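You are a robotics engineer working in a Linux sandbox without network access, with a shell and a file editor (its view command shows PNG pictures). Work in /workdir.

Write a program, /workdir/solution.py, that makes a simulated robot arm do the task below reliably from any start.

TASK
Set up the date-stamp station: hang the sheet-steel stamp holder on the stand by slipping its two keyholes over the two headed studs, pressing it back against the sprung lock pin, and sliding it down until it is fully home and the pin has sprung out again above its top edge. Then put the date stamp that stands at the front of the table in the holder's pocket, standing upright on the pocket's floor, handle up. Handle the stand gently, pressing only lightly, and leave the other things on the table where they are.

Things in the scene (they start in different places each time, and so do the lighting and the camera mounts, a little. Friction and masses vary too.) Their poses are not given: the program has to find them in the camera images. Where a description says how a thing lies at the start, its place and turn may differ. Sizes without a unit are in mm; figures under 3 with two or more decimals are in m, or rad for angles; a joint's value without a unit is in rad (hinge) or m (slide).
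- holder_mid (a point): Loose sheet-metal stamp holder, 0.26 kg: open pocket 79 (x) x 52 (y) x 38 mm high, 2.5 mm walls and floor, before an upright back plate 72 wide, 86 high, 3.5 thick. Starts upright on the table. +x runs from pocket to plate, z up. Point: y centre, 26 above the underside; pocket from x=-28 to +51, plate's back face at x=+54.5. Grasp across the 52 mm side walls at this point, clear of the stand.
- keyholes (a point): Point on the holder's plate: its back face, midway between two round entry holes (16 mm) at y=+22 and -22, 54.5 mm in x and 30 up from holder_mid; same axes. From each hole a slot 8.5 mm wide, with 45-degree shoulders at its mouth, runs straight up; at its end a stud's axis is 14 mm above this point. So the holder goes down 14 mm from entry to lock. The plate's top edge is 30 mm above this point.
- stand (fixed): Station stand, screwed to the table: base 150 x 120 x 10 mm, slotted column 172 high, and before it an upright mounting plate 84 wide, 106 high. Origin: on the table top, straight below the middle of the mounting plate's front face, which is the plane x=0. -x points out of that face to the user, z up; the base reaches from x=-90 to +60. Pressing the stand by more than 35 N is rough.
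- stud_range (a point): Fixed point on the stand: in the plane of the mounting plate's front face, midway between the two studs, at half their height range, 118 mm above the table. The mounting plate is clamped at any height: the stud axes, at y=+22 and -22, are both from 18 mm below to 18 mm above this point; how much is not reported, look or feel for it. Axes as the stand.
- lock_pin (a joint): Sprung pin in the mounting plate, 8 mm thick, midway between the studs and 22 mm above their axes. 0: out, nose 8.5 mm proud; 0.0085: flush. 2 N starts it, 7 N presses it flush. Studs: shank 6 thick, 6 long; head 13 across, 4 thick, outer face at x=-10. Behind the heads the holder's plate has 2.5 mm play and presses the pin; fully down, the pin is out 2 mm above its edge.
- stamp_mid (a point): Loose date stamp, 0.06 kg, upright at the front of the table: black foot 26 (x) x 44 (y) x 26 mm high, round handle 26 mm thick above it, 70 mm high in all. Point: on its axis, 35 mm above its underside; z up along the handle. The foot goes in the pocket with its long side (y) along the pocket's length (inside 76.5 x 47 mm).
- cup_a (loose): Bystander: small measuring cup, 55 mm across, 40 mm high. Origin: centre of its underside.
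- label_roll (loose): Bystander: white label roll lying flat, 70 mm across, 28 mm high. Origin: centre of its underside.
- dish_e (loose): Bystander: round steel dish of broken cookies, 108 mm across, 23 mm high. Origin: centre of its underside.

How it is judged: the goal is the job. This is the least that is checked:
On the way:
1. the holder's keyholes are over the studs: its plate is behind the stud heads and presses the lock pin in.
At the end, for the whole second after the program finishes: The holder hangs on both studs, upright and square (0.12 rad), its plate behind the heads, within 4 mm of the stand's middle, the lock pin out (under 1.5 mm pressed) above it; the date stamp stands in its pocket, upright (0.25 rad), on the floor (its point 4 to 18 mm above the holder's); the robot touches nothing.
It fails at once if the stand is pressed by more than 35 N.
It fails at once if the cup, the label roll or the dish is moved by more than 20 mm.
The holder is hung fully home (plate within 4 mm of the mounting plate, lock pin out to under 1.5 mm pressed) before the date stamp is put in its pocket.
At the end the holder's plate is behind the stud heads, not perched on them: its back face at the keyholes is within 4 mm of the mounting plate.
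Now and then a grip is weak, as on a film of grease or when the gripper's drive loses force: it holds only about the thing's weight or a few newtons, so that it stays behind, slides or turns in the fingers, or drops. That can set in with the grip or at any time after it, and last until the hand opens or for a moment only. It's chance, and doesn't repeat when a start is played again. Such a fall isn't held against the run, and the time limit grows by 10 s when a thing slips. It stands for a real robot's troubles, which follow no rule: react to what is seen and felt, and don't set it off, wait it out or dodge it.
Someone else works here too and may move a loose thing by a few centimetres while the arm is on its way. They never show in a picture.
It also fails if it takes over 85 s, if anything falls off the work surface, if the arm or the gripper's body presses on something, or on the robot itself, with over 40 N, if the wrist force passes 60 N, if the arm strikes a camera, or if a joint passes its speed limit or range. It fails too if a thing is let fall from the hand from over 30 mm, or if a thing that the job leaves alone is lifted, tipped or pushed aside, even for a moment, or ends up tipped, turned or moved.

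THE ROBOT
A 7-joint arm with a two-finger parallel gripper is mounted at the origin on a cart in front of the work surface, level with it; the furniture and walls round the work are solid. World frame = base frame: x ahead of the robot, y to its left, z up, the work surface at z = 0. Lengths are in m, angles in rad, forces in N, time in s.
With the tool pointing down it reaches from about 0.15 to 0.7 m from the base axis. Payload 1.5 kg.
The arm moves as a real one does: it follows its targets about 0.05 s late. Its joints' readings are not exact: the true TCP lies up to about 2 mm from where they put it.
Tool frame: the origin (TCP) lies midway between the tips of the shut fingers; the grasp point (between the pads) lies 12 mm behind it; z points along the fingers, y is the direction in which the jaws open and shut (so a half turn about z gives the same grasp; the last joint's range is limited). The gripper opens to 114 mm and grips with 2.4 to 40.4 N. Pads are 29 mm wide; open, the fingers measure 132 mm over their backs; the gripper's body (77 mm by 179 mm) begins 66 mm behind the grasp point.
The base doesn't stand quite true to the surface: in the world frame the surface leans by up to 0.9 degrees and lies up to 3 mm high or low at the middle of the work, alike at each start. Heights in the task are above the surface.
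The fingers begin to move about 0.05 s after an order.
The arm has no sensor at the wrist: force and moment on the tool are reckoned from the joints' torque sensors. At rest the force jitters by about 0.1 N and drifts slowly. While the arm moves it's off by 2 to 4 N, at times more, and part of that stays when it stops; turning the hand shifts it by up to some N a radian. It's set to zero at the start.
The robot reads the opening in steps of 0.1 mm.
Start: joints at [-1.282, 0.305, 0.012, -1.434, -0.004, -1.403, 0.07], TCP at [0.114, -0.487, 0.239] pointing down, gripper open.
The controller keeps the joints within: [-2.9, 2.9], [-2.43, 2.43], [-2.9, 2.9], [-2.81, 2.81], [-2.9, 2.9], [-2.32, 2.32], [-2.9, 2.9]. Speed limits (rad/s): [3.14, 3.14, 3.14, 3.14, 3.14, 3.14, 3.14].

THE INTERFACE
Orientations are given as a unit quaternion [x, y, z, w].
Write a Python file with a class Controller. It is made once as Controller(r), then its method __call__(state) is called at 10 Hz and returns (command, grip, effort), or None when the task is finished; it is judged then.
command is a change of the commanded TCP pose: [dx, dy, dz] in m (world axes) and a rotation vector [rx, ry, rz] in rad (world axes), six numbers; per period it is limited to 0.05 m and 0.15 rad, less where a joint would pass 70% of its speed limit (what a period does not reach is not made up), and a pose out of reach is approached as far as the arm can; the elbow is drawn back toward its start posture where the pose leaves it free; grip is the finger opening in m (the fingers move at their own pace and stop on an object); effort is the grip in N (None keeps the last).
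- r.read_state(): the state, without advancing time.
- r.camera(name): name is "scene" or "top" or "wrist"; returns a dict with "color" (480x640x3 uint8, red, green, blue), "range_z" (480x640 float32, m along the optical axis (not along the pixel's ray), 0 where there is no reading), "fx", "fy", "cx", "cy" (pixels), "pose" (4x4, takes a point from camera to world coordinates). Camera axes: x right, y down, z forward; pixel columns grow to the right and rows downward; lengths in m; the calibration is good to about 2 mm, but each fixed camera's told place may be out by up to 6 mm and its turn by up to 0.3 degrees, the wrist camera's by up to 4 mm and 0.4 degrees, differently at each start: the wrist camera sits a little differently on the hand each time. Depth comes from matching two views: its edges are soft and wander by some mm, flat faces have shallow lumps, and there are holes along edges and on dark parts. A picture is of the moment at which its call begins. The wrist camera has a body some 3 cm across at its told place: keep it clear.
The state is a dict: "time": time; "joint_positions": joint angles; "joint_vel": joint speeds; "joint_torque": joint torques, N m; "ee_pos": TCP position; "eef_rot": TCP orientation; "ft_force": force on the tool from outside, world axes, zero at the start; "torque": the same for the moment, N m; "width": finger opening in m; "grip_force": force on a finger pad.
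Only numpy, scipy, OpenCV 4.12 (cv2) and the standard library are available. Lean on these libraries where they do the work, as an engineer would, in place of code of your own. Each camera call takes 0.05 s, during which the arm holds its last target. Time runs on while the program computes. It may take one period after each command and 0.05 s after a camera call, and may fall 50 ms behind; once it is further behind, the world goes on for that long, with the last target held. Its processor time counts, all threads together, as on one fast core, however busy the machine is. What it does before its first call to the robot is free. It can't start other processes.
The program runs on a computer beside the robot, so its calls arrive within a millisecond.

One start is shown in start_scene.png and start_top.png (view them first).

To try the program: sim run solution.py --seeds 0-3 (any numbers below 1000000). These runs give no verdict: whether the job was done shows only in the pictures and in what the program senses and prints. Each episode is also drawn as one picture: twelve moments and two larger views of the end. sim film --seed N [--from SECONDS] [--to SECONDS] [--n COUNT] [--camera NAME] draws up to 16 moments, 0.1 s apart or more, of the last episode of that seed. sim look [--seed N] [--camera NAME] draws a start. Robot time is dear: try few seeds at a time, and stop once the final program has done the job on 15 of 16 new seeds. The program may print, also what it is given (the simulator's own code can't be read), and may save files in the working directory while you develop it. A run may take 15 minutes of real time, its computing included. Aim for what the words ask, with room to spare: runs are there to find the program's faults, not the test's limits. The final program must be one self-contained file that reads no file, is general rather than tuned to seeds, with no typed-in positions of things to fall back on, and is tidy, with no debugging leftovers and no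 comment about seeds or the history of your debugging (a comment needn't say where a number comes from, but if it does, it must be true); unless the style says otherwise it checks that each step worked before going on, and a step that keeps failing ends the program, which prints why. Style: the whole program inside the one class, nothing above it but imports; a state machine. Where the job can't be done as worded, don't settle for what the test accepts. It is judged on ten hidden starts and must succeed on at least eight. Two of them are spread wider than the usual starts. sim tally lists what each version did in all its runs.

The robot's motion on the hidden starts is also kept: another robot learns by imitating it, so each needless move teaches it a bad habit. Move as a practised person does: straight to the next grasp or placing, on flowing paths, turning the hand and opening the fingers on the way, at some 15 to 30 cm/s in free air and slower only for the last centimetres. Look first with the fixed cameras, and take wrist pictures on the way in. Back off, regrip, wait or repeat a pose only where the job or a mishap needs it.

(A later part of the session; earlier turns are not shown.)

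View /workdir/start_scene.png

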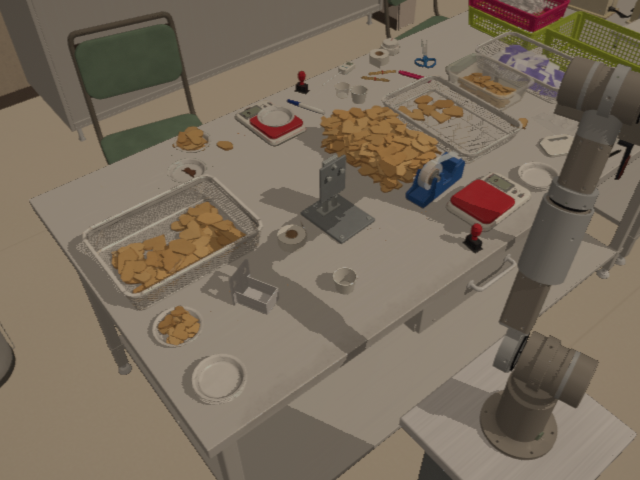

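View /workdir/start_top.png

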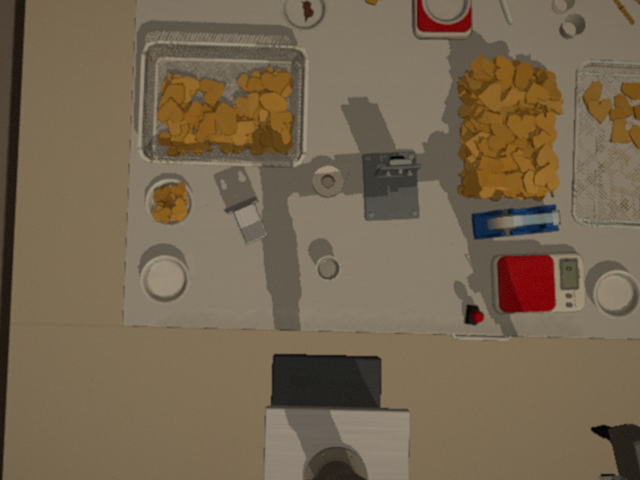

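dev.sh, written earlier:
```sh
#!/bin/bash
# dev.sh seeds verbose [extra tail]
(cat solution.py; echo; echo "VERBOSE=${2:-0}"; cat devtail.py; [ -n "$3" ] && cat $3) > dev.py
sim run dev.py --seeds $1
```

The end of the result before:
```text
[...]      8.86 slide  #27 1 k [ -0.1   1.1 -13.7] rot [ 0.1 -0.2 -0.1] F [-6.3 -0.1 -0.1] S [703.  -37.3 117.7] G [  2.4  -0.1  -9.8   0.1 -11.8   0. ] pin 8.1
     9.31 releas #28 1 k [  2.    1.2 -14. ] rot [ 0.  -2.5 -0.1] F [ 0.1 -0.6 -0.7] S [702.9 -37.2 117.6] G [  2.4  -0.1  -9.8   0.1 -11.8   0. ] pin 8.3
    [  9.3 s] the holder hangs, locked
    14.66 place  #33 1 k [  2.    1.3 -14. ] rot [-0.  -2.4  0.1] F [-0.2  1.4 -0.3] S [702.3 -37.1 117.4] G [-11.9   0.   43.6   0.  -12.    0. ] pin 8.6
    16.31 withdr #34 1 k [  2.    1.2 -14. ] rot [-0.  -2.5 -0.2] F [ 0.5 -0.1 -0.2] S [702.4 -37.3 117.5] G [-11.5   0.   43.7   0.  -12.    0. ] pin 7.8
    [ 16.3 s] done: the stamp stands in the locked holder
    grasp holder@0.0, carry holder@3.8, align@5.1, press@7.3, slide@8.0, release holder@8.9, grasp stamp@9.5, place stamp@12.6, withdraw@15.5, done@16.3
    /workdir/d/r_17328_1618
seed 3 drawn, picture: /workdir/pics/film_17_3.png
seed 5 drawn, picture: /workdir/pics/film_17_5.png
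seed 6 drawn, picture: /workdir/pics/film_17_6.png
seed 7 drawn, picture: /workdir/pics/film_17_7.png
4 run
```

View /workdir/pics/film_17_3.png

```bash
cd /workdir; ./dev.sh 8-19 0 | grep -v drawn | sed 's/(forces smoothed.*limit)//'
```

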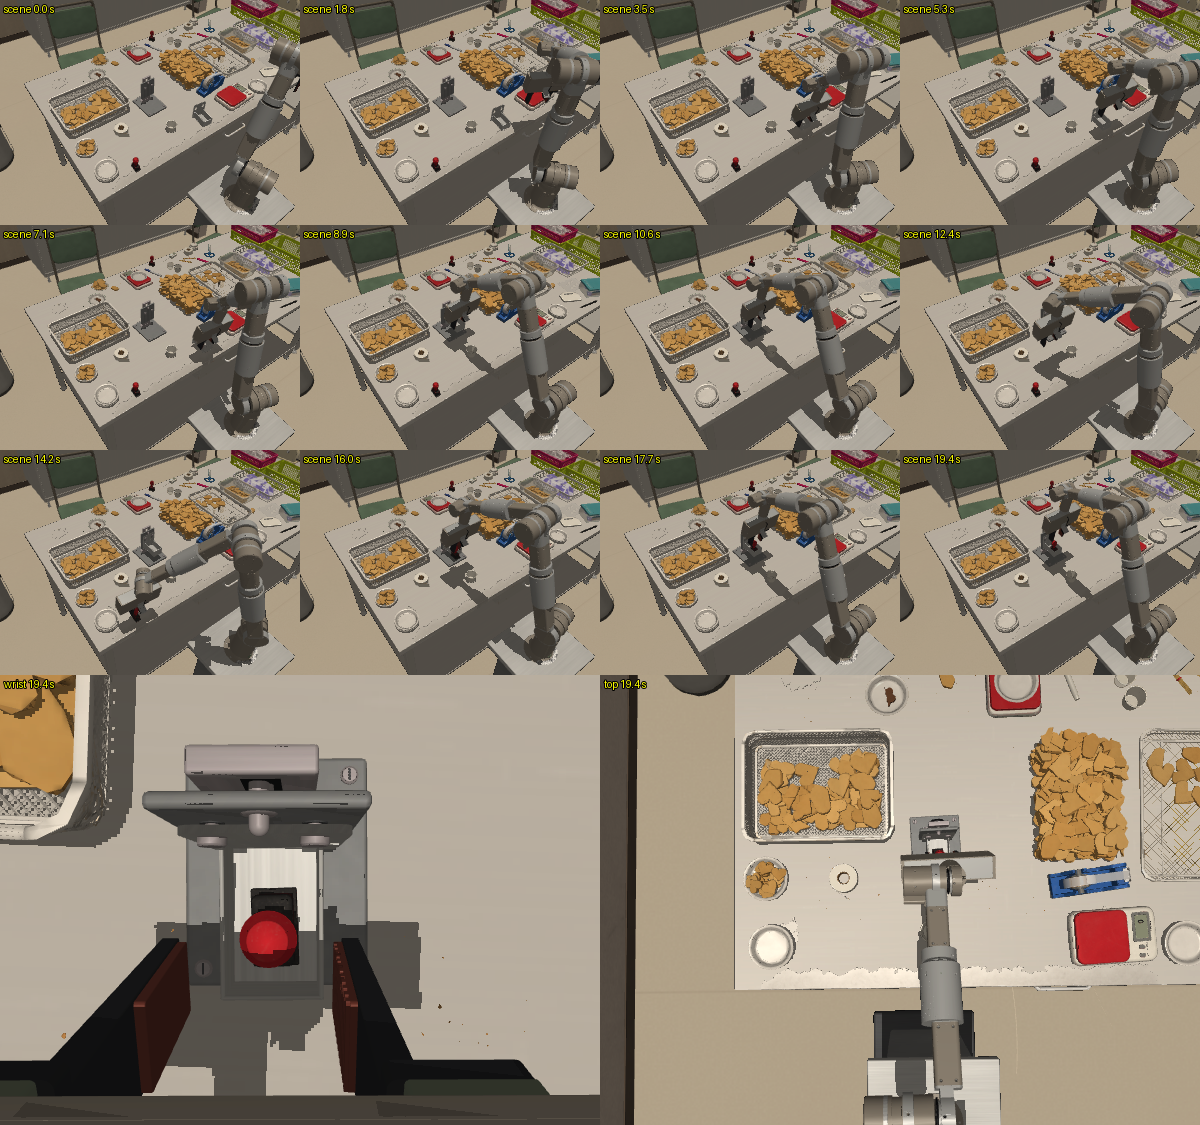

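```text
seed 8: ran (14.55 s, 0.45 s of it while the program computed)
  peaks : {'wrist_N': 5.61, 'joint_speed': 0.29}; upsets: ['stamp_holder was moved 16 mm at 3.1 s']
  printed:
    [ 13.2 s] stopped: the studs are not to be seen
    grasp holder@0.0, carry holder@4.8, align@6.5, failed@13.2
    /workdir/d/r_17498_1718
seed 9: ran (17.95 s, 0.5 s of it while the program computed)
  peaks : {'wrist_N': 10.12, 'joint_speed': 0.31}; upsets: ['stamp_holder was moved 22 mm at 3.1 s']
  printed:
    [ 10.1 s] the holder hangs, locked
    [ 16.5 s] done: the stamp stands in the locked holder
    grasp holder@0.0, carry holder@4.8, align@6.5, press@8.2, slide@8.8, release holder@9.6, grasp stamp@10.2, place stamp@12.8, withdraw@15.7, done@16.5
    /workdir/d/r_17503_1719
seed 10: ran (18.82 s, 0.62 s of it while the program computed)
  peaks : {'wrist_N': 10.2, 'joint_speed': 0.72}
  printed:
    [  4.3 s] the holder slips: set holder down
    [ 11.6 s] the holder hangs, locked
    [ 17.5 s] done: the stamp stands in the locked holder
    grasp holder@0.0, carry holder@3.9, find holder@4.3, grasp holder@5.2, carry holder@6.8, align@8.0, press@9.4, slide@10.3, release holder@11.2, grasp stamp@11.8, place stamp@14.1, withdraw@16.7, done@17.5
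    /workdir/d/r_17477_1721
seed 11: ran (16.77 s, 0.32 s of it while the program computed)
  peaks : {'wrist_N': 8.63, 'joint_speed': 0.45}
  printed:
    [ 10.2 s] the holder hangs, locked
    [ 15.4 s] done: the stamp stands in the locked holder
    grasp holder@0.0, carry holder@4.5, align@6.0, press@8.1, slide@8.8, release holder@9.7, grasp stamp@10.3, place stamp@12.4, withdraw@14.6, done@15.4
    /workdir/d/r_17491_1722
seed 12: ran (16.33 s, 0.13 s of it while the program computed)
  peaks : {'wrist_N': 9.1, 'joint_speed': 0.36}
  printed:
    [  8.5 s] the holder hangs, locked
    [ 15.0 s] done: the stamp stands in the locked holder
    grasp holder@0.0, carry holder@3.8, align@4.6, press@6.5, slide@7.2, release holder@8.1, grasp stamp@8.7, place stamp@11.3, withdraw@14.2, done@15.0
    /workdir/d/r_17559_1759
seed 13: ran (21.16 s, 0.41 s of it while the program computed)
  peaks : {'wrist_N': 14.08, 'joint_speed': 0.57}; upsets: ['stamp_holder was moved 32 mm at 1.9 s']
  printed:
    [  5.2 s] the holder slips: set holder down
    [ 13.4 s] the holder hangs, locked
    [ 19.7 s] done: the stamp stands in the locked holder
    grasp holder@0.0, carry holder@4.1, set holder down@5.2, find holder@6.3, grasp holder@7.3, carry holder@8.9, align@9.8, press@11.3, slide@12.0, release holder@12.9, grasp stamp@13.5, place stamp@16.2, withdraw@18.9, done@19.7
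    /workdir/d/r_17602_1767
seed 14: ran (17.71 s, 0.31 s of it while the program computed)
  peaks : {'wrist_N': 12.43, 'joint_speed': 0.37}
  printed:
    [  9.6 s] the holder hangs, locked
    [ 16.4 s] done: the stamp stands in the locked holder
    grasp holder@0.0, carry holder@4.6, align@6.0, press@7.4, slide@8.4, release holder@9.2, grasp stamp@9.8, place stamp@12.5, withdraw@15.6, done@16.4
    /workdir/d/r_17578_1775
seed 15: ran (17.87 s, 0.68 s of it while the program computed)
  peaks : {'wrist_N': 8.48, 'joint_speed': 0.4}
  printed:
    [ 10.0 s] the holder hangs, locked
    [ 16.5 s] done: the stamp stands in the locked holder
    grasp holder@0.0, carry holder@4.9, align@6.5, press@8.1, slide@8.8, release holder@9.5, grasp stamp@10.1, place stamp@12.9, withdraw@15.7, done@16.5
    /workdir/d/r_17635_1783
seed 16: ran (17.17 s, 0.42 s of it while the program computed)
  peaks : {'wrist_N': 9.55, 'joint_speed': 0.67}; upsets: ['stamp_holder was moved 20 mm at 1.9 s']
  printed:
    [  8.7 s] the holder hangs, locked
    [ 15.8 s] done: the stamp stands in the locked holder
    grasp holder@0.0, carry holder@3.9, align@4.9, press@6.6, slide@7.3, release holder@8.2, grasp stamp@8.8, place stamp@11.9, withdraw@15.0, done@15.8
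    /workdir/d/r_17645_1796
seed 17: ran (16.51 s, 0.21 s of it while the program computed)
  peaks : {'wrist_N': 8.48, 'joint_speed': 0.64}
  printed:
    [  9.3 s] the holder hangs, locked
    [ 15.1 s] done: the stamp stands in the locked holder
    grasp holder@0.0, carry holder@4.4, align@5.6, press@7.2, slide@7.9, release holder@8.8, grasp stamp@9.4, place stamp@12.1, withdraw@14.3, done@15.1
    /workdir/d/r_17645_1804
seed 18: ran (13.97 s, 0.27 s of it while the program computed)
  peaks : {'wrist_N': 5.98, 'joint_speed': 0.31}; upsets: ['stamp_holder was moved 35 mm at 2.7 s']
  printed:
    [ 12.7 s] stopped: the studs are not to be seen
    grasp holder@0.0, carry holder@4.5, align@5.9, failed@12.7
    /workdir/d/r_17688_1813
seed 19: ran (16.22 s, 0.28 s of it while the program computed)
  peaks : {'wrist_N': 9.1, 'joint_speed': 0.33}
  printed:
    [  9.7 s] the holder hangs, locked
    [ 14.9 s] done: the stamp stands in the locked holder
    grasp holder@0.0, carry holder@4.4, align@5.7, press@7.7, slide@8.4, release holder@9.3, grasp stamp@9.9, place stamp@11.8, withdraw@14.1, done@14.9
    /workdir/d/r_17719_1822
12 run
```

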